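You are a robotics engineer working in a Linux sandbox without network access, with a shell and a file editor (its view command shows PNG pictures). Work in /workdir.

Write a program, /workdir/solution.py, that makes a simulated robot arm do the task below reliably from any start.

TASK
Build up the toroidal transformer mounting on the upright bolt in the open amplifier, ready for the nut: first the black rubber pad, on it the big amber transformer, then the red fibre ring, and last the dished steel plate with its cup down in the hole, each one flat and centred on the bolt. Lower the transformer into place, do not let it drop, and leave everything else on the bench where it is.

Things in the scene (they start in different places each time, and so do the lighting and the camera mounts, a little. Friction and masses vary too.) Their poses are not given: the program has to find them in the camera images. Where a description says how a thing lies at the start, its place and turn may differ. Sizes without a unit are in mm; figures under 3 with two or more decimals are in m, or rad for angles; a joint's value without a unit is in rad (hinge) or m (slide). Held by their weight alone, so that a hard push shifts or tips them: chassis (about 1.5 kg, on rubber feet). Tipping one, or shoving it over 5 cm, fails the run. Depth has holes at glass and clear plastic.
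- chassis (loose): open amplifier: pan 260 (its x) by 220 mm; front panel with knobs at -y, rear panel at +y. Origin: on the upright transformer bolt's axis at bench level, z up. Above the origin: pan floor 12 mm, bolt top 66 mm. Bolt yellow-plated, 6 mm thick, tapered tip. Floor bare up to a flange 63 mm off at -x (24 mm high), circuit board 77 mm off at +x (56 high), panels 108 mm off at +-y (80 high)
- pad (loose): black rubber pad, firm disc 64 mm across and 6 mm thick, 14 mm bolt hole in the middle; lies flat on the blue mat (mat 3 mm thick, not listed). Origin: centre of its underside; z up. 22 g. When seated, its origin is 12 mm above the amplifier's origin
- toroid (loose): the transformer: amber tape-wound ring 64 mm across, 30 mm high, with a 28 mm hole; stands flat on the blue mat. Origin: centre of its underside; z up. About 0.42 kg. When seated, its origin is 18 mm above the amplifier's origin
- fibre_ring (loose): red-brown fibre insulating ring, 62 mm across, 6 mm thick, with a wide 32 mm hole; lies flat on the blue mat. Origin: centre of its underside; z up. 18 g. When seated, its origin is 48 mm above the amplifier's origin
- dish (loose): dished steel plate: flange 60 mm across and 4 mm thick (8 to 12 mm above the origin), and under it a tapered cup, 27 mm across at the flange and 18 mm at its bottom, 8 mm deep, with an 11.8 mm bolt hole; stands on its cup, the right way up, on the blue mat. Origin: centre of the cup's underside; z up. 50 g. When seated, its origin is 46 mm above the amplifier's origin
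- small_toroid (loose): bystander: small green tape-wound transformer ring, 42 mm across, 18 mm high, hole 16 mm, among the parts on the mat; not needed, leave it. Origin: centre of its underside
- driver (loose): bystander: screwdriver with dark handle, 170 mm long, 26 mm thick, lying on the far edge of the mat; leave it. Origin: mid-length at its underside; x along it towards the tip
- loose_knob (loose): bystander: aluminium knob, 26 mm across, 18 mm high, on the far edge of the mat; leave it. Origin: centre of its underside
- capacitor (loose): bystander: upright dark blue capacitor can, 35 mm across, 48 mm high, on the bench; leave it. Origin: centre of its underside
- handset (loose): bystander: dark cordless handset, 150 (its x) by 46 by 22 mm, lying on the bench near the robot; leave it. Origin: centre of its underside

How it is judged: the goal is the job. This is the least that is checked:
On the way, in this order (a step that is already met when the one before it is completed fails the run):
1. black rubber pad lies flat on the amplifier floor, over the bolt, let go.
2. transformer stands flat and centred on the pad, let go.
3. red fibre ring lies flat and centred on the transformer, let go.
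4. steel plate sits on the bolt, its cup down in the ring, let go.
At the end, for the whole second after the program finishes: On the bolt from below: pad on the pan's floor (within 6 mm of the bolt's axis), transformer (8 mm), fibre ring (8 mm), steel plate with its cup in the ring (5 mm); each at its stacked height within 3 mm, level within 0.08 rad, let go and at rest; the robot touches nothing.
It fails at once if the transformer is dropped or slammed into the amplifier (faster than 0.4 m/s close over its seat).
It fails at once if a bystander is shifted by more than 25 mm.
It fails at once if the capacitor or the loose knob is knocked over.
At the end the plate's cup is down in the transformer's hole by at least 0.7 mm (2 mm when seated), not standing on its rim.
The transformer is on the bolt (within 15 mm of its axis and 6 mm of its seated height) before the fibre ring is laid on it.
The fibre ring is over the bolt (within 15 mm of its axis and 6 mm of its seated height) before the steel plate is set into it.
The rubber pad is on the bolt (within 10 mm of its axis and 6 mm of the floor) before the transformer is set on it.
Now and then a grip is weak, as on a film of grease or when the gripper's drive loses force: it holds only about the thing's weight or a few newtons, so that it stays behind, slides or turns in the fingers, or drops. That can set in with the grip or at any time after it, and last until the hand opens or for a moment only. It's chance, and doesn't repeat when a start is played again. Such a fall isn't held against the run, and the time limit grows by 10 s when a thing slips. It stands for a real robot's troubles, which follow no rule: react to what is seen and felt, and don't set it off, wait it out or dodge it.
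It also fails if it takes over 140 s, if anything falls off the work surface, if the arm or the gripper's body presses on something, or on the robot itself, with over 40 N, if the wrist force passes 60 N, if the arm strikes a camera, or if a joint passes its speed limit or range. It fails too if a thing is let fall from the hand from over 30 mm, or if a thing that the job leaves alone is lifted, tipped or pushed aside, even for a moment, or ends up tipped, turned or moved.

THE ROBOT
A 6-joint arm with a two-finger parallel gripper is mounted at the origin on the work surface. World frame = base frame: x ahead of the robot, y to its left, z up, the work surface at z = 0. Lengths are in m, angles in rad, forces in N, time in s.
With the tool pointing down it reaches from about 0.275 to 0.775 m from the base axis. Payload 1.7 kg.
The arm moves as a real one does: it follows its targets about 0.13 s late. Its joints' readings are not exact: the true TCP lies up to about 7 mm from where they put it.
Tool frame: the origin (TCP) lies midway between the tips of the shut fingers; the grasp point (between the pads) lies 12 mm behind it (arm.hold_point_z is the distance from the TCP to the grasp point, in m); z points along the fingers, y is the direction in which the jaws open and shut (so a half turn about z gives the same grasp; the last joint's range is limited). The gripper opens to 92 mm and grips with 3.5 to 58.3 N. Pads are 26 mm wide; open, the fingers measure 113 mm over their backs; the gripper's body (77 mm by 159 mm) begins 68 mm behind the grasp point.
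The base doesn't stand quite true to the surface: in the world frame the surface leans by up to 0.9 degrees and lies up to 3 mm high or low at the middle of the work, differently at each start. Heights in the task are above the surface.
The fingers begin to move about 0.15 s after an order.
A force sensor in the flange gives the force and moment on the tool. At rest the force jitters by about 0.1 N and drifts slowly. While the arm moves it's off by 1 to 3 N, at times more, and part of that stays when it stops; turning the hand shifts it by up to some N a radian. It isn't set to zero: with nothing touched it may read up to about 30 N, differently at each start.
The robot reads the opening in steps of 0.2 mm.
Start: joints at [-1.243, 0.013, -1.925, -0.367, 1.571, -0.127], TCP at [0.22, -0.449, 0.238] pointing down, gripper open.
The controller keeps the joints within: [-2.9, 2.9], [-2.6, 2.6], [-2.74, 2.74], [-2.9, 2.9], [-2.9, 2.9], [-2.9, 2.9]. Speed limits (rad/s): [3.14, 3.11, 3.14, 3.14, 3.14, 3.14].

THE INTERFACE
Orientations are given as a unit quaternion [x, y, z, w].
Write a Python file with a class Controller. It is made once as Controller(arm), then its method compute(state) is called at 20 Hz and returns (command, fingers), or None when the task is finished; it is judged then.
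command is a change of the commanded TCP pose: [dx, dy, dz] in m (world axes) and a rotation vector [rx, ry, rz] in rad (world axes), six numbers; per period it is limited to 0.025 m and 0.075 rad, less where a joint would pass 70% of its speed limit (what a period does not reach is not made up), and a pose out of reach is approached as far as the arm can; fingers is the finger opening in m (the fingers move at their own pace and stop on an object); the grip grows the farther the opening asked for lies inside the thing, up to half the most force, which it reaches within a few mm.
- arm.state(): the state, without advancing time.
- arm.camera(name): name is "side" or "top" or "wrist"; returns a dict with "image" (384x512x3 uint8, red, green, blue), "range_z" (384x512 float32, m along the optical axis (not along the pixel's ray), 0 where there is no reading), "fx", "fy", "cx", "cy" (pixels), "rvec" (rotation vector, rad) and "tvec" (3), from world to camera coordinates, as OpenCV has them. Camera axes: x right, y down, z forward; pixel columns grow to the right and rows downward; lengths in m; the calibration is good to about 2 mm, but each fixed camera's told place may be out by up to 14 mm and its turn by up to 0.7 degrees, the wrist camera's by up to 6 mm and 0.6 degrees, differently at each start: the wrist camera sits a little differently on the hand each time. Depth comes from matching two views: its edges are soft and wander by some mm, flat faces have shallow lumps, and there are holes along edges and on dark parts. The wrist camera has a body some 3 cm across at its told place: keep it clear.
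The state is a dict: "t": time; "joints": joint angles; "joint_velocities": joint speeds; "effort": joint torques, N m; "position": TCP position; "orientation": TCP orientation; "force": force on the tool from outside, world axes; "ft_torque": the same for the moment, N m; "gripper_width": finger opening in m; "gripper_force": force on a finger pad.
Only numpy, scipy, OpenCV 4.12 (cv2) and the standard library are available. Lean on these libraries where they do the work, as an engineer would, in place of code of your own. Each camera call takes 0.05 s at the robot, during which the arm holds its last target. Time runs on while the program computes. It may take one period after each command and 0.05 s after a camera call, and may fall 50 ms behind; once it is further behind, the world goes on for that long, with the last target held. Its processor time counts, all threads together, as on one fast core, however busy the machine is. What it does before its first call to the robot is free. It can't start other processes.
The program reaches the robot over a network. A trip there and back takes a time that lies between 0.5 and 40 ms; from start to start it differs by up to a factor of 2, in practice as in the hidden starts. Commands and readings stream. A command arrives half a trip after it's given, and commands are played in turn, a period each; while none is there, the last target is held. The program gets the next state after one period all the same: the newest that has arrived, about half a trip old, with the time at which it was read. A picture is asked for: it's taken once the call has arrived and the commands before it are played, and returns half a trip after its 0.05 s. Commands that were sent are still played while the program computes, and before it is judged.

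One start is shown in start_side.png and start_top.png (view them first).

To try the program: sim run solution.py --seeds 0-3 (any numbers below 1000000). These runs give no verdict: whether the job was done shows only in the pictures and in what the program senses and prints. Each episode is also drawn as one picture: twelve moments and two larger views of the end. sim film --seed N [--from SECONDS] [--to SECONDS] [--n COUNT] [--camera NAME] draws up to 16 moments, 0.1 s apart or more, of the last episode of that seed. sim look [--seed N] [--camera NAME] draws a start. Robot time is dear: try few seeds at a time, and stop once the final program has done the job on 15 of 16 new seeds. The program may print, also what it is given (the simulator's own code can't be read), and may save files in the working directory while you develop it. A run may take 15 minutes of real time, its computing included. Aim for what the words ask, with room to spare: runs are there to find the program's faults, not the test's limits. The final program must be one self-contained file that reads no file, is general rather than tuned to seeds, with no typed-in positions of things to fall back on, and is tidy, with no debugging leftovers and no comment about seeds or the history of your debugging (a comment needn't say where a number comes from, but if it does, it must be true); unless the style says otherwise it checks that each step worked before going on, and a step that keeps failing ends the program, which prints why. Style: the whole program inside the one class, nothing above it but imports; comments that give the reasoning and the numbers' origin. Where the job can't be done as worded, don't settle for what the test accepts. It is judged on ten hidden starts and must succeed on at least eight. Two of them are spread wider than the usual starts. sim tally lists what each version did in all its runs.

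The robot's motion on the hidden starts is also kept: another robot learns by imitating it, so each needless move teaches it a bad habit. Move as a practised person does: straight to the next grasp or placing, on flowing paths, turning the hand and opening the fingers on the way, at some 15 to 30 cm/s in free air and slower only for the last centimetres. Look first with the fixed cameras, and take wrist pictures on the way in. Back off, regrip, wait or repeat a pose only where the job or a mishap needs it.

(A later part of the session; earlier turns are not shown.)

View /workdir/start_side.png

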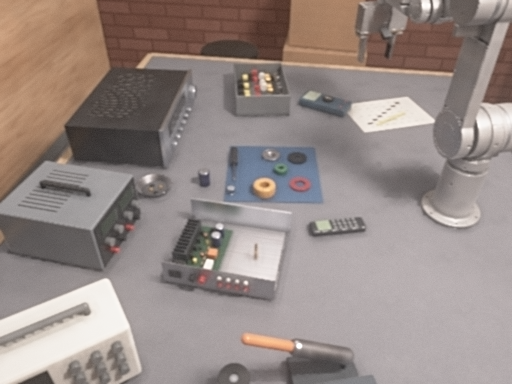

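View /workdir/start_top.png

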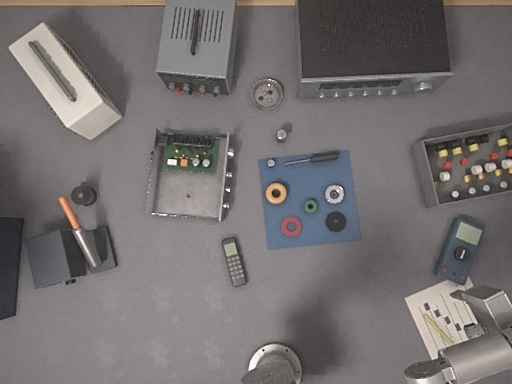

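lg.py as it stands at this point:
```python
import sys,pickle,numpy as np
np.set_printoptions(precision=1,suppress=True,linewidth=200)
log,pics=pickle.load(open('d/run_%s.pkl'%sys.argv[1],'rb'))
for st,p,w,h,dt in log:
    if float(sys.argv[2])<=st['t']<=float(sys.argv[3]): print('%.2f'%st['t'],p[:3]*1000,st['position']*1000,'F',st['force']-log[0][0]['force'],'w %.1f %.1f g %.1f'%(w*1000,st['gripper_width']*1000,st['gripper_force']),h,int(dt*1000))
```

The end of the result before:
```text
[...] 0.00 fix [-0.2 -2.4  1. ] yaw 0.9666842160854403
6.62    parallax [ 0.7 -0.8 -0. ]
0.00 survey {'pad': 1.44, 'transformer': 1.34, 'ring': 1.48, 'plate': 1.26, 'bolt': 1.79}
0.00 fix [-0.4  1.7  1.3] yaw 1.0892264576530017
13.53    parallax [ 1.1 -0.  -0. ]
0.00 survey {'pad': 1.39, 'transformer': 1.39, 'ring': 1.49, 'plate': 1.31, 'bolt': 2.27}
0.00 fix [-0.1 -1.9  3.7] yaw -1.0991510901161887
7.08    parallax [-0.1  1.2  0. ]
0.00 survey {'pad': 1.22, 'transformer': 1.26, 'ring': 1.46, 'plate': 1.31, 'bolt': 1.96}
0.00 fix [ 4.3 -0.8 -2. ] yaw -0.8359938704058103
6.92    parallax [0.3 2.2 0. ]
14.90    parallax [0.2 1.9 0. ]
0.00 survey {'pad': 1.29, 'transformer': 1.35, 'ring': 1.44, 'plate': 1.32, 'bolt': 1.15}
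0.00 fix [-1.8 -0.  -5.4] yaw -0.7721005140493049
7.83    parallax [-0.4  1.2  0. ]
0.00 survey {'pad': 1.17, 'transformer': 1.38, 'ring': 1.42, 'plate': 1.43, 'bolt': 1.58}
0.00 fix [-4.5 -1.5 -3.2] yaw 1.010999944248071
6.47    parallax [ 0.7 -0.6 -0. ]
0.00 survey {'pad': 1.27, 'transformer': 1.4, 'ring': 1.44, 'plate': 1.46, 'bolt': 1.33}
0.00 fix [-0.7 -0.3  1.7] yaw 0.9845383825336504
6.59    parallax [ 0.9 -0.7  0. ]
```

```bash
cd /workdir; head -42 d/run_66784.txt; python3 lg.py 66784 3.6 4.6; python3 lg.py 66784 6 7; python3 lg.py 66784 8.3 9.9;  python3 lg.py 66784 11 11.9; echo 8; grep -B3 -A1 'grip ring' d/run_2472.txt d/run_75360.txt -h; python3 lg.py 2472 21.7 22.45; echo 9;python3 lg.py 75360 20 20.65; echo 2; python3 lg.py 73136 20.2 20.7; python3 lg.py 73136 22.6 23.3
```

```text
0.00 survey {'pad': 1.44, 'transformer': 1.34, 'ring': 1.48, 'plate': 1.26, 'bolt': 1.79}
0.00 fix [-0.4  1.7  1.3] yaw 1.0892264576530017
0.00    yaw 1.09 room 10.0
2.46 #2 pad 1.0 at [ 465.1 -119.6    5.3] d [-6.9 -0.9 -3.7] tool [ 13.3  -4.6 121.5] n [-0.   0.8] edge [-0.9 -0.9]
2.46    yaw 1.09 room 3.0
3.84    settle 0.30 [-0.1 -0.7 -0.7] miss [0.5 0.2 0.7] F [-0.6 -0.5 -0.1]
4.19    grip pad 62.2 29.2 F [-0.6  0.3  0.8]
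4.89    release miss [  33.2 -349.6   45.5] F [ 0.2 -0.6  0.4]
5.19 #3 pad 1.0 at [ 464.5 -118.6    5.3] d [-0.   1.7 -4.9] tool [ 1.3 -1.3 48.8] n [0.  0.1] edge [-0.  -0.3]
5.19    floor [0. 0. 0.] [0. 0.]
5.19    bolt None [432.9 228.6  -3.7] d [0. 0. 0.]
5.19    yaw 1.09 room 10.0
5.19 #4 pad 1.0 at [ 464.5 -118.6    5.3] d [ 0.  0. -0.] tool [ 1.3 -1.1 48.7] n [-0.1  0. ] edge [0. 0.]
5.19    yaw 1.09 room 3.0
6.24    settle 0.10 [0. 0. 0.] miss [-0.7 -1.1  0.6] F [-0.3  0.2 -0.1]
6.59    grip pad 61.7 29.2 F [-2.5  0.1  3.9]
7.39    release miss [  31.9 -344.9   68.4] F [ 0.4  0.2 -0.9]
7.69 #5 pad 1.0 at [ 468.3 -119.6    5.4] d [  4.2  -0.9 -13.4] tool [-1.4  5.6 71.9] n [-0.1 -0.1] edge [-1.8 -0.9]
7.69    floor [0. 0. 0.] [0. 0.]
7.69    bolt None [432.9 228.6  -3.7] d [0. 0. 0.]
7.69    yaw 1.19 room 10.0
7.69 #6 pad 1.0 at [ 468.  -119.9    5.4] d [-0.3 -0.3  0. ] tool [-1.8  5.5 71.8] n [-0.  -0.1] edge [-0.3 -0.3]
7.69    yaw 1.19 room 3.0
8.84    settle 0.05 [0. 0. 0.] miss [-0.2  0.9  0.9] F [-0.3 -0.1 -0.8]
9.19    grip pad 61.0 41.4 F [-4.7  2.1  6.7]
10.14    release miss [  64.9 -296.6  -93.6] F [-1.1 -1.1 -8.4]
10.44 #7 pad 1.0 at [ 468.7 -119.3    5.3] d [-1.2  1.7  0.8] tool [ 1.1 -1.  15. ] n [0.1 0.3] edge [-1.2 -0.3]
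10.44    floor [0. 0. 0.] [0. 0.]
10.44    bolt None [432.9 228.6  -3.7] d [0. 0. 0.]
10.44    yaw 1.19 room 10.0
10.44 #8 pad 1.0 at [ 469.  -119.3    5.3] d [0.3 0.  0. ] tool [ 1.2 -0.7 14.9] n [0.1 0.3] edge [0.3 0. ]
10.44    yaw 1.19 room 3.0
11.19    settle 0.05 [0. 0. 0.] miss [-1.1 -0.9 -0.2] F [0.1 0.1 1. ]
11.54    grip pad 62.2 29.2 F [ 0.8 -0.9  0.1]
13.04    floor [-0.2 -0.1  3.3] [0.3 0.1]
13.04    fine-rough [-0.4  0.8  0. ]
13.04    bolt None [433.5 224.7  -0.4] d [ 0.6 -3.9  3.3]
13.04 #9 pad 0.8 at [443.7 137.2 121.2] d [ 0.6  0.9 -0.6] tool [ 1.1  0.1 -4.5] n [-0.  0.] edge [0.6 0.9]
13.53    floor [ 0.1 -0.1  0.9] [0.2 0.2]
13.53    parallax [ 1.1 -0.  -0. ]
13.53 #10 pad 0.85 at [435.5 220.   98.9] d [0. 0. 0.] tool [ 1.1  0.1 -4.5] n [0.  0.1] edge [0. 0.]
14.71    settle 0.00 [0. 0. 0.] miss [-1.1 -0.7  0.7] F [-0.  -0.   0.1]
3.64 [ 464.9 -120.3   -0.5] [ 465.2 -118.8    1.5] F [-4.   0.4  0.1] w 78.0 78.0 g 0.0 None 0
3.69 [ 464.9 -120.3   -0.5] [ 465.4 -118.9    1.4] F [-4.   0.   0.1] w 78.0 78.0 g 0.0 None 0
3.74 [ 464.9 -120.3   -0.5] [ 465.5 -118.9    1.4] F [-4.3  0.1 -0.2] w 78.0 78.0 g 0.0 None 0
3.79 [ 464.9 -120.3   -0.5] [ 465.6 -119.     1.3] F [-4.  -0.3 -0.2] w 78.0 78.0 g 0.0 None 0
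3.84 [ 464.9 -120.3   -0.5] [ 465.6 -119.3    0.9] F [-3.6 -0.1 -0.2] w 58.0 78.0 g 0.0 None 0
3.89 [ 464.9 -120.3   -0.5] [ 465.4 -119.5    0.6] F [-3.6  0.4  0.3] w 58.0 78.0 g 0.0 None 0
3.94 [ 464.9 -120.3   -0.5] [ 465.2 -119.7    0.3] F [-3.5  0.1  0.4] w 58.0 78.0 g 0.0 None 0
3.99 [ 464.9 -120.3   -0.5] [ 465.1 -119.9    0.2] F [-3.1  0.4  0.3] w 58.0 78.0 g 0.0 None 0
4.04 [ 464.9 -120.3   -0.5] [ 465.1 -120.1    0.2] F [-3.3  0.4 -0.2] w 58.0 76.0 g 0.0 None 0
4.09 [ 464.9 -120.3   -0.5] [ 465.1 -120.2    0.2] F [-3.4  0.3 -0.1] w 58.0 67.2 g 0.0 None 0
4.14 [ 464.9 -120.3   -0.5] [ 465.1 -120.3    0.2] F [-3.4  0.5  0.3] w 58.0 62.7 g 29.2 None 0
4.19 [ 464.9 -120.3    1.5] [ 465.1 -120.3    0.2] F [-3.6  0.7  0.7] w 58.0 62.2 g 29.2 pad 3
4.24 [ 464.9 -120.3    5.5] [ 465.1 -120.3    0.1] F [-3.6  0.2  0.7] w 58.0 62.2 g 29.2 pad 0
4.29 [ 464.9 -120.3   11.5] [ 465.1 -120.4    0.2] F [-3.4  0.4  0.6] w 58.0 62.2 g 29.2 pad 0
4.34 [ 464.9 -120.3   19.5] [ 465.  -120.4    0.2] F [-3.5 -0.  -0.4] w 58.0 62.7 g 9.2 pad 0
4.39 [ 464.9 -120.3   29.5] [ 464.5 -120.3    1. ] F [-3.5  0.5 -1.1] w 58.0 64.0 g 1.9 pad 0
4.44 [ 464.9 -120.3   41.5] [ 464.3 -120.2    4.2] F [-2.2  0.2 -1.6] w 58.0 62.0 g 0.0 pad 0
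4.49 [ 464.9 -120.3   49.5] [ 464.5 -120.3   10.2] F [-2.8  0.2 -0.8] w 58.0 59.3 g 0.0 None 0
4.54 [ 464.9 -120.3   53.5] [ 464.7 -120.4   18.4] F [-3.5 -0.2 -0.3] w 58.0 58.5 g 0.0 None 0
4.59 [ 464.9 -120.3   53.5] [ 465.  -120.5   28.4] F [-3.6  0.2 -1. ] w 58.0 58.1 g 0.0 None 0
6.04 [ 464.5 -118.6    0.3] [ 461.9 -119.3    3.1] F [-3.  -0.1  0.5] w 78.0 78.0 g 0.0 None 0
6.09 [ 464.5 -118.6    0.2] [ 462.3 -119.4    1.6] F [-3.6 -0.1  0. ] w 78.0 78.0 g 0.0 None 0
6.14 [ 464.5 -118.6    0.2] [ 462.7 -119.6    0.9] F [-3.8  0.1  0. ] w 78.0 78.0 g 0.0 None 0
6.19 [ 464.5 -118.6    0.2] [ 463.3 -119.7    0.7] F [-3.6  0.3 -0. ] w 78.0 78.0 g 0.0 None 0
6.24 [ 464.5 -118.6    0.2] [ 463.8 -119.7    0.8] F [-3.6 -0.1  0.2] w 58.0 78.0 g 0.0 None 0
6.29 [ 464.5 -118.6    0.2] [ 464.1 -119.5    0.9] F [-4.1  0.   0.7] w 58.0 78.0 g 0.0 None 0
6.34 [ 464.5 -118.6    0.2] [ 464.3 -119.4    1. ] F [-3.7  0.2  0.7] w 58.0 78.0 g 0.0 None 0
6.39 [ 464.5 -118.6    0.2] [ 464.5 -119.2    1.1] F [-3.9  0.1  0.7] w 58.0 78.0 g 0.0 None 0
6.44 [ 464.5 -118.6    0.2] [ 464.6 -119.1    1.1] F [-3.8  0.1  0.8] w 58.0 76.0 g 0.0 None 0
6.49 [ 464.5 -118.6    0.2] [ 464.6 -119.1    1.1] F [-3.7  0.1  1. ] w 58.0 67.2 g 0.0 None 0
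6.54 [ 464.5 -118.6    0.2] [ 464.7 -119.     1.1] F [-5.  -0.1  2.9] w 58.0 62.2 g 29.2 None 0
6.59 [ 464.5 -118.6    2.2] [ 464.7 -119.     1.1] F [-5.8 -0.2  4.2] w 58.0 61.7 g 29.2 pad 3
6.64 [ 464.5 -118.6    6.2] [ 464.7 -119.     1. ] F [-5.8 -0.   4.9] w 58.0 61.5 g 29.2 pad 0
6.69 [ 464.5 -118.6   12.2] [ 464.7 -119.     1. ] F [-5.7 -0.1  4.8] w 58.0 61.5 g 29.2 pad 0
6.74 [ 464.5 -118.6   20.2] [ 464.6 -119.     1.1] F [-3.1 -0.7  0.9] w 58.0 61.5 g 29.1 pad 0
6.79 [ 464.5 -118.6   30.2] [ 464.  -118.7    1.6] F [-3.7 -0.6 -0.6] w 58.0 61.5 g 29.1 pad 0
6.84 [ 464.5 -118.6   42.2] [ 463.6 -118.5    4.7] F [-3.1 -0.1 -1.7] w 58.0 61.3 g 35.1 pad 0
6.89 [ 464.4 -117.6   56.1] [ 463.9 -118.6   10.6] F [-3.1 -0.1 -1.6] w 58.0 60.5 g 42.9 pad 0
6.94 [ 464.3 -116.8   66.6] [ 464.1 -118.7   18.8] F [-3.7 -1.1 -0.4] w 58.0 59.0 g 0.0 None 0
6.99 [ 464.3 -116.3   73.6] [ 464.2 -118.7   28.9] F [-3.8 -0.9 -0.4] w 58.0 58.3 g 0.0 None 0
8.34 [ 468.1 -120.    13.8] [ 467.  -117.2   35.4] F [-2.4 -0.3 -0.4] w 78.0 78.0 g 0.0 None 0
8.39 [ 468. -120.   10.] [ 466.5 -117.1   28.3] F [-4.6  0.3 -0.9] w 78.0 78.0 g 0.0 None 0
8.44 [ 468.  -120.     6.9] [ 466.4 -117.1   22.3] F [-3.1  0.3  0.3] w 78.0 78.0 g 0.0 None 0
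8.49 [ 468.  -119.9    4.4] [ 466.6 -117.1   17.3] F [-3.4 -0.2 -0.1] w 78.0 78.0 g 0.0 None 0
8.54 [ 468.  -119.9    2.5] [ 466.8 -117.2   13. ] F [-3.8 -0.1  0.6] w 78.0 78.0 g 0.0 None 0
8.59 [ 468.  -119.9    1.2] [ 466.9 -117.2    9.3] F [-3.2  0.   0.9] w 78.0 78.0 g 0.0 None 0
8.64 [ 468.  -119.9    0.8] [ 467.1 -117.4    6.4] F [-3.4 -0.2 -0.3] w 78.0 78.0 g 0.0 None 0
8.69 [ 468.  -119.9    0.4] [ 467.3 -117.7    4.2] F [-3.2 -0.2  0.2] w 78.0 78.0 g 0.0 None 0
8.74 [ 468.  -119.9    0.3] [ 467.5 -118.2    2.6] F [-2.9 -0.2 -0.4] w 78.0 78.0 g 0.0 None 0
8.79 [ 468.  -119.9    0.3] [ 467.6 -118.6    1.6] F [-3.6  0.2  0.2] w 78.0 78.0 g 0.0 None 0
8.84 [ 468.  -119.9    0.3] [ 467.8 -119.     1.1] F [-3.5 -0.1 -0.2] w 58.0 78.0 g 0.0 None 0
8.89 [ 468.  -119.9    0.3] [ 468.  -119.4    1.1] F [-3.2 -0.1 -0.4] w 58.0 78.0 g 0.0 None 0
8.94 [ 468.  -119.9    0.3] [ 468.1 -119.7    1.1] F [-3.6 -0.   0. ] w 58.0 78.0 g 0.0 None 0
8.99 [ 468.  -119.9    0.3] [ 468.2 -119.8    1.2] F [-3.4  0.4  0.1] w 58.0 78.0 g 0.0 None 0
9.04 [ 468.  -119.9    0.3] [ 468.3 -120.     1.3] F [-3.5  0.5  0.5] w 58.0 76.0 g 0.0 None 0
9.09 [ 468.  -119.9    0.3] [ 468.3 -120.     1.3] F [-3.4  0.6 -0.1] w 58.0 67.2 g 0.0 None 0
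9.14 [ 468.  -119.9    0.3] [ 468.3 -120.1    1.2] F [-4.2  1.3  1.8] w 58.0 62.2 g 29.2 None 0
9.19 [ 468.  -119.9    2.3] [ 468.4 -120.1    1.4] F [-7.9  2.1  7.3] w 58.0 61.0 g 41.4 pad 3
9.24 [ 468.6 -120.3    3.6] [ 468.6 -120.3    1.6] F [-20.8   5.5  27.7] w 58.0 60.0 g 35.2 pad 0
9.29 [ 468.6 -120.3    3.6] [ 469.1 -120.5    2.1] F [-24.2   6.6  33.6] w 58.0 59.0 g 27.7 pad 0
9.34 [ 468.6 -120.3    3.6] [ 469.9 -120.8    2.9] F [-8.   2.6 12.8] w 58.0 58.3 g 6.7 pad 0
9.39 [ 468.6 -120.3    3.6] [ 470.2 -121.     3.5] F [-3.1  1.3  8.3] w 58.0 58.1 g 4.4 pad 0
9.44 [ 468.6 -120.3    3.6] [ 470.4 -121.1    4. ] F [-2.7  0.7  7.8] w 58.0 58.1 g 3.9 pad 0
9.49 [ 468.6 -120.3    3.6] [ 470.4 -121.1    4.2] F [-2.5  1.2  7.6] w 58.0 58.1 g 3.5 pad 0
9.54 [ 468.6 -120.3    3.6] [ 470.3 -121.1    4.2] F [-2.7  1.2  7.3] w 58.0 58.1 g 3.5 pad 0
9.59 [ 468.6 -120.3    3.6] [ 470.3 -121.1    4.2] F [-2.6  1.4  7.4] w 58.0 58.1 g 3.6 pad 0
9.64 [ 468.6 -120.3    5.6] [ 470.3 -121.1    4.2] F [-2.4  1.4  7.7] w 58.0 58.1 g 3.6 pad 0
9.69 [ 468.6 -120.3    9.6] [ 470.3 -121.1    4.2] F [-2.7  1.3  7.7] w 58.0 58.1 g 3.6 pad 0
9.74 [ 468.6 -120.3   15.6] [ 470.3 -121.1    4.3] F [-1.9  0.9  6.5] w 58.0 58.1 g 3.2 pad 0
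9.79 [ 468.6 -120.3   18.6] [ 469.9 -121.     4.5] F [-2.6 -0.2  1.2] w 58.0 58.1 g 0.8 None 0
9.84 [ 468.6 -120.3   18.6] [ 469.  -120.8    5.4] F [-3.1 -0.4 -0.6] w 58.0 58.1 g 0.0 None 0
9.89 [ 468.6 -120.3   18.6] [ 468.4 -120.6    8.6] F [-3.2  0.1 -1.2] w 58.0 58.1 g 0.0 None 0
11.04 [ 469.  -119.3    0.3] [ 466.8 -119.7    1.1] F [-3.7  0.2 -0.2] w 78.0 78.0 g 0.0 None 0
11.09 [ 469.  -119.3    0.2] [ 467.  -119.9   -0. ] F [-3.2 -0.5 -0.2] w 78.0 78.0 g 0.0 None 0
11.14 [ 469.  -119.3    0.2] [ 467.5 -120.    -0.3] F [-3.2 -0.3 -0.3] w 78.0 78.0 g 0.0 None 0
11.19 [ 469.  -119.3    0.2] [ 467.9 -120.2   -0. ] F [-3.4 -0.1  0.4] w 58.0 78.0 g 0.0 None 0
11.24 [ 469.  -119.3    0.2] [ 468.4 -120.2    0.3] F [-3.3 -0.4  0.2] w 58.0 78.0 g 0.0 None 0
11.29 [ 469.  -119.3    0.2] [ 468.7 -120.1    0.5] F [-3.2 -0.8  0.1] w 58.0 78.0 g 0.0 None 0
11.34 [ 469.  -119.3    0.2] [ 468.8 -120.     0.6] F [-2.9 -0.8  0.4] w 58.0 78.0 g 0.0 None 0
11.39 [ 469.  -119.3    0.2] [ 468.9 -119.8    0.6] F [-2.6 -0.6 -0.1] w 58.0 76.0 g 0.0 None 0
11.44 [ 469.  -119.3    0.2] [ 468.9 -119.7    0.6] F [-3.  -1.1 -0.1] w 58.0 67.2 g 0.0 None 0
11.49 [ 469.  -119.3    0.2] [ 469.  -119.7    0.7] F [-2.6 -0.9 -0.2] w 58.0 62.5 g 29.2 None 0
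11.54 [ 469.  -119.3    2.2] [ 469.  -119.6    0.7] F [-2.7 -1.1 -0.5] w 58.0 62.2 g 29.2 pad 0
11.59 [ 469.  -119.3    6.2] [ 469.  -119.6    0.7] F [-2.8 -1.4 -0.4] w 58.0 62.0 g 29.2 pad 0
11.64 [ 469.  -119.3   12.2] [ 469.  -119.5    0.7] F [-2.4 -1.1 -0. ] w 58.0 62.0 g 29.2 pad 0
11.69 [ 469.  -119.3   20.2] [ 469.  -119.5    0.8] F [-2.9 -1.  -0.4] w 58.0 62.0 g 29.1 pad 0
11.74 [ 469.  -119.3   30.2] [ 468.6 -119.4    1.8] F [-3.3 -1.1 -0.9] w 58.0 62.0 g 29.2 pad 0
11.79 [ 469.  -119.3   42.2] [ 468.5 -119.3    5.1] F [-3.7 -0.7 -2.4] w 58.0 62.0 g 29.1 pad 0
11.84 [ 468.9 -118.3   56.1] [ 468.8 -119.4   11.2] F [-3.4 -0.6 -1.2] w 58.0 62.0 g 29.1 pad 0
11.89 [ 468.6 -115.1   69.7] [ 469.  -119.5   19.4] F [-4.   0.4 -1.5] w 58.0 62.0 g 29.2 pad 0
8
20.47 #10 ring 1.0 at [544.2 397.4   4.4] d [-0.9 -1.7 -1.2] tool [-15.3  -8.1  88.1] n [-0.2 -1.4] edge [-0.9  0.3]
20.47    yaw -1.09 room 3.0
21.70    settle 0.30 [-0.2  0.3 -0.6] miss [0.2 0.  0.8] F [-0.3 -0.1 -0. ]
22.10    grip ring 60.0 29.1 F [-0.3  0.   0.6]
22.80    release miss [122.1 660.    7.3] F [-0.2 -0.3 -0.6]
--
23.15 #12 ring 1.0 at [541.9 396.3   4.7] d [ 0.   0.  -0.1] tool [-0.2  1.8 49.5] n [-0. -0.] edge [0. 0.]
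23.15    yaw -1.09 room 3.0
24.12    settle 0.00 [0. 0. 0.] miss [-1.1 -0.9  0.5] F [ 0.8 -0.1  0. ]
24.52    grip ring 59.5 29.1 F [ 0.3  0.2 -0.4]
27.23    floor [-0.  -0.1  0.2] [1.4 0. ]
--
17.72 #11 ring 1.0 at [ 667.4 -248.9    4.6] d [-0.8 -0.3 -1.4] tool [-15.   10.6  88. ] n [0.7 1.1] edge [ 1.2 -0.3]
17.72    yaw 0.97 room 3.0
18.90    settle 0.30 [-0.1  0.1 -0.5] miss [ 0.4 -0.3  1. ] F [-0.5  0.7  0. ]
19.25    grip ring 60.8 29.2 F [-0.3 -0.2  0. ]
21.05    release miss [  53.4 -230.9   69.9] F [-0.1 -0.4  0. ]
--
21.78 #13 ring 0.97 at [617.2 -15.3   1.4] d [ 0.  -0.3  0. ] tool [-11.8  14.4 114.9] n [0.3 0.5] edge [ 0.  -0.3]
21.78    yaw 0.97 room 3.0
22.92    settle 0.00 [0. 0. 0.] miss [-1.  -0.   0.5] F [-2.6  0.8  3.5]
23.32    grip ring 59.8 29.2 F [-1.1  1.2  0.5]
24.57    floor [ 0.1 -0.  -0.2] [0.9 0.5]
21.70 [543.9 397.6  -1.3] [544.3 397.4   0.1] F [-0.1  0.3 -0. ] w 56.0 78.0 g 0.0 None 0
21.75 [543.9 397.6  -1.3] [544.1 397.4  -0.3] F [0.3 0.3 0.3] w 56.0 78.0 g 0.0 None 0
21.80 [543.9 397.6  -1.3] [544.  397.4  -0.6] F [0.4 0.3 0.4] w 56.0 78.0 g 0.0 None 0
21.85 [543.9 397.6  -1.3] [544.  397.4  -0.7] F [0.2 0.3 0.4] w 56.0 78.0 g 0.0 None 0
21.90 [543.9 397.6  -1.3] [544.  397.4  -0.7] F [0.1 0.4 0.5] w 56.0 77.0 g 0.0 None 0
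21.95 [543.9 397.6  -1.3] [544.  397.4  -0.7] F [0.2 0.2 0.5] w 56.0 68.9 g 0.0 None 0
22.00 [543.9 397.6  -1.3] [544.  397.4  -0.7] F [0.4 0.3 0.6] w 56.0 60.8 g 10.1 None 0
22.05 [543.9 397.6  -1.3] [544.  397.4  -0.7] F [0.3 0.2 0.5] w 56.0 60.0 g 29.2 None 0
22.10 [543.9 397.6   0.7] [544.  397.3  -0.7] F [-0.   0.5  0.6] w 56.0 60.0 g 29.1 ring 0
22.15 [543.9 397.6   4.7] [544.  397.4  -0.7] F [0.2 0.3 0.5] w 56.0 60.0 g 29.1 ring 0
22.20 [543.9 397.6  10.7] [544.  397.4  -0.7] F [0.1 0.2 0.5] w 56.0 59.8 g 16.4 ring 0
22.25 [543.9 397.6  18.7] [544.  397.3  -0.7] F [0.2 0.3 0.5] w 56.0 60.3 g 2.9 ring 0
22.30 [543.9 397.6  28.7] [543.8 397.2  -0.3] F [ 0.2  0.1 -0.3] w 56.0 60.3 g 0.6 ring 0
22.35 [543.9 397.6  40.7] [543.4 397.    1.9] F [ 0.8  0.7 -1.7] w 56.0 60.3 g 0.4 ring 0
22.40 [543.9 397.6  48.7] [543.3 396.9   7.4] F [ 0.5  0.4 -1.4] w 56.0 57.8 g 0.0 None 0
22.45 [543.9 397.6  52.7] [543.6 397.1  15.9] F [ 0.8  0.6 -1.3] w 56.0 56.6 g 0.0 None 0
9
20.00 [ 645.9 -155.8  112.9] [ 659.1 -216.5  105.5] F [-3.   1.5  0.2] w 56.0 60.8 g 29.1 ring 0
20.05 [ 642.8 -142.2  112.9] [ 655.6 -203.4  109.5] F [-1.7  2.4 -1. ] w 56.0 60.8 g 29.2 ring 0
20.10 [ 639.7 -128.5  112.9] [ 652.2 -189.8  111.9] F [-2.3  2.4 -1.2] w 56.0 60.8 g 29.1 ring 0
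20.15 [ 636.5 -114.9  112.9] [ 649.1 -176.1  113.2] F [-2.1  2.2 -0.6] w 56.0 60.8 g 29.2 ring 0
20.20 [ 633.4 -101.2  112.9] [ 645.9 -162.3  113.6] F [-2.2  2.3 -0.3] w 56.0 60.8 g 29.2 ring 0
20.25 [630.3 -87.6 112.9] [ 642.6 -148.5  113.4] F [-3.   1.7 -0.6] w 56.0 60.8 g 29.1 ring 0
20.30 [627.2 -73.9 112.9] [ 639.4 -134.8  113.1] F [-2.9  2.3 -1.4] w 56.0 60.8 g 29.1 ring 0
20.35 [624.  -60.3 112.9] [ 636.3 -121.   112.9] F [-2.7  2.3 -0.8] w 56.0 60.8 g 29.1 ring 0
20.40 [620.9 -46.7 112.9] [ 633.2 -107.3  112.8] F [-3.2  2.9 -0.3] w 56.0 60.8 g 29.1 ring 0
20.45 [617.8 -33.  112.9] [630.2 -93.7 112.8] F [-1.9  1.9 -0.2] w 56.0 59.8 g 16.4 ring 0
20.50 [614.7 -19.4 112.9] [627.2 -80.  112.9] F [-2.   1.6 -0.7] w 56.0 60.3 g 2.9 ring 0
20.55 [611.5  -5.7 112.9] [624.2 -66.3 113. ] F [-2.9  2.3 -0.4] w 56.0 60.3 g 1.1 ring 0
20.60 [609.2   4.5 112.9] [621.2 -52.7 113. ] F [-2.5  2.2 -1.1] w 56.0 57.6 g 0.0 None 0
20.65 [607.6  11.3 112.9] [618.1 -39.  113.1] F [-1.8  2.4 -0.3] w 56.0 56.6 g 0.0 None 0
2
20.24 [459.  216.3   6.7] [459.1 216.1   1.3] F [ 0.1  0.1 -0.1] w 56.0 60.5 g 29.1 ring 0
20.29 [459.  216.3  12.7] [459.1 216.1   1.3] F [ 0.1 -0.   0.1] w 56.0 60.5 g 29.1 ring 0
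20.34 [459.  216.3  20.7] [459.1 216.1   1.3] F [ 0.3 -0.1 -0.8] w 56.0 59.8 g 21.9 ring 0
20.39 [459.  216.3  30.7] [458.7 215.9   1.8] F [ 0.3  0.3 -1.4] w 56.0 60.3 g 4.1 ring 0
20.44 [459.  216.3  42.7] [458.3 215.8   4.5] F [ 0.4  0.2 -1. ] w 56.0 60.3 g 2.5 ring 1
20.49 [459.1 215.2  56.6] [458.4 215.8  10.1] F [ 0.3  0.9 -1.7] w 56.0 60.3 g 2.3 ring 0
20.54 [459.4 211.8  70.2] [458.7 215.9  18. ] F [ 0.1  0.1 -2. ] w 56.0 60.3 g 2.3 ring 0
20.59 [459.9 206.   81.9] [458.8 216.   27.8] F [ 0.3  0.4 -1.2] w 56.0 60.3 g 2.3 ring 1
20.64 [460.6 197.9  91.6] [458.7 215.9  39.4] F [ 0.3  0.8 -1.3] w 56.0 60.3 g 2.3 ring 0
20.69 [461.5 187.3  99.6] [458.4 215.6  52.5] F [ 0.8  1.3 -2.1] w 56.0 60.3 g 2.3 ring 0
22.60 [ 486.4 -101.8   49.4] [ 487.4 -101.6   60.9] F [-0.2 -0.8 -0.4] w 56.0 60.3 g 2.3 ring 0
22.65 [ 486.3 -101.7   47. ] [ 487.6 -101.9   60. ] F [-0.4  0.1  0.5] w 56.0 60.3 g 2.3 ring 0
22.70 [ 486.3 -101.7   45.2] [ 487.8 -102.1   58.2] F [0.5 0.2 1.5] w 56.0 60.3 g 2.3 ring 0
22.75 [ 486.3 -101.7   44.1] [ 487.7 -102.3   55.1] F [ 0.1 -0.4  0.8] w 56.0 60.3 g 2.3 ring 0
22.80 [ 486.3 -101.7   43.8] [ 487.1 -102.2   51.4] F [-0.  -0.2  0.2] w 56.0 60.3 g 2.3 ring 0
22.85 [ 486.3 -101.7   43.3] [ 486.3 -102.1   48. ] F [-0.1  0.1 -0.9] w 56.0 60.3 g 2.3 ring 0
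22.90 [ 486.3 -101.7   43.3] [ 485.8 -102.    45.4] F [0.  0.  0.2] w 56.0 60.3 g 2.3 ring 0
22.95 [ 486.3 -101.7   43.3] [ 485.6 -101.9   43.9] F [ 0.4  0.2 -0.2] w 78.0 60.3 g 2.3 None 0
23.00 [ 486.3 -101.7   43.3] [ 485.7 -101.9   43.4] F [-0.3  0.   0.7] w 78.0 60.3 g 2.3 None 0
23.05 [ 486.3 -101.7   43.3] [ 486.  -102.    43.5] F [-0.4  0.1  0.5] w 78.0 60.3 g 2.3 None 0
23.10 [ 486.3 -101.7   43.3] [ 486.2 -102.    43.7] F [-0.1  0.2  0.4] w 78.0 60.3 g 2.3 None 0
23.15 [ 486.3 -101.7   43.3] [ 486.3 -102.    43.7] F [-0.3 -0.2  0.9] w 78.0 61.3 g 0.0 None 0
23.20 [ 486.3 -101.7   43.3] [ 486.3 -102.    43.8] F [-0.1  0.1  0.8] w 78.0 69.4 g 0.0 None 0
23.25 [ 486.3 -101.7   45.3] [ 486.3 -102.    43.8] F [-0.1  0.1  0.7] w 78.0 75.0 g 0.0 None 28
```

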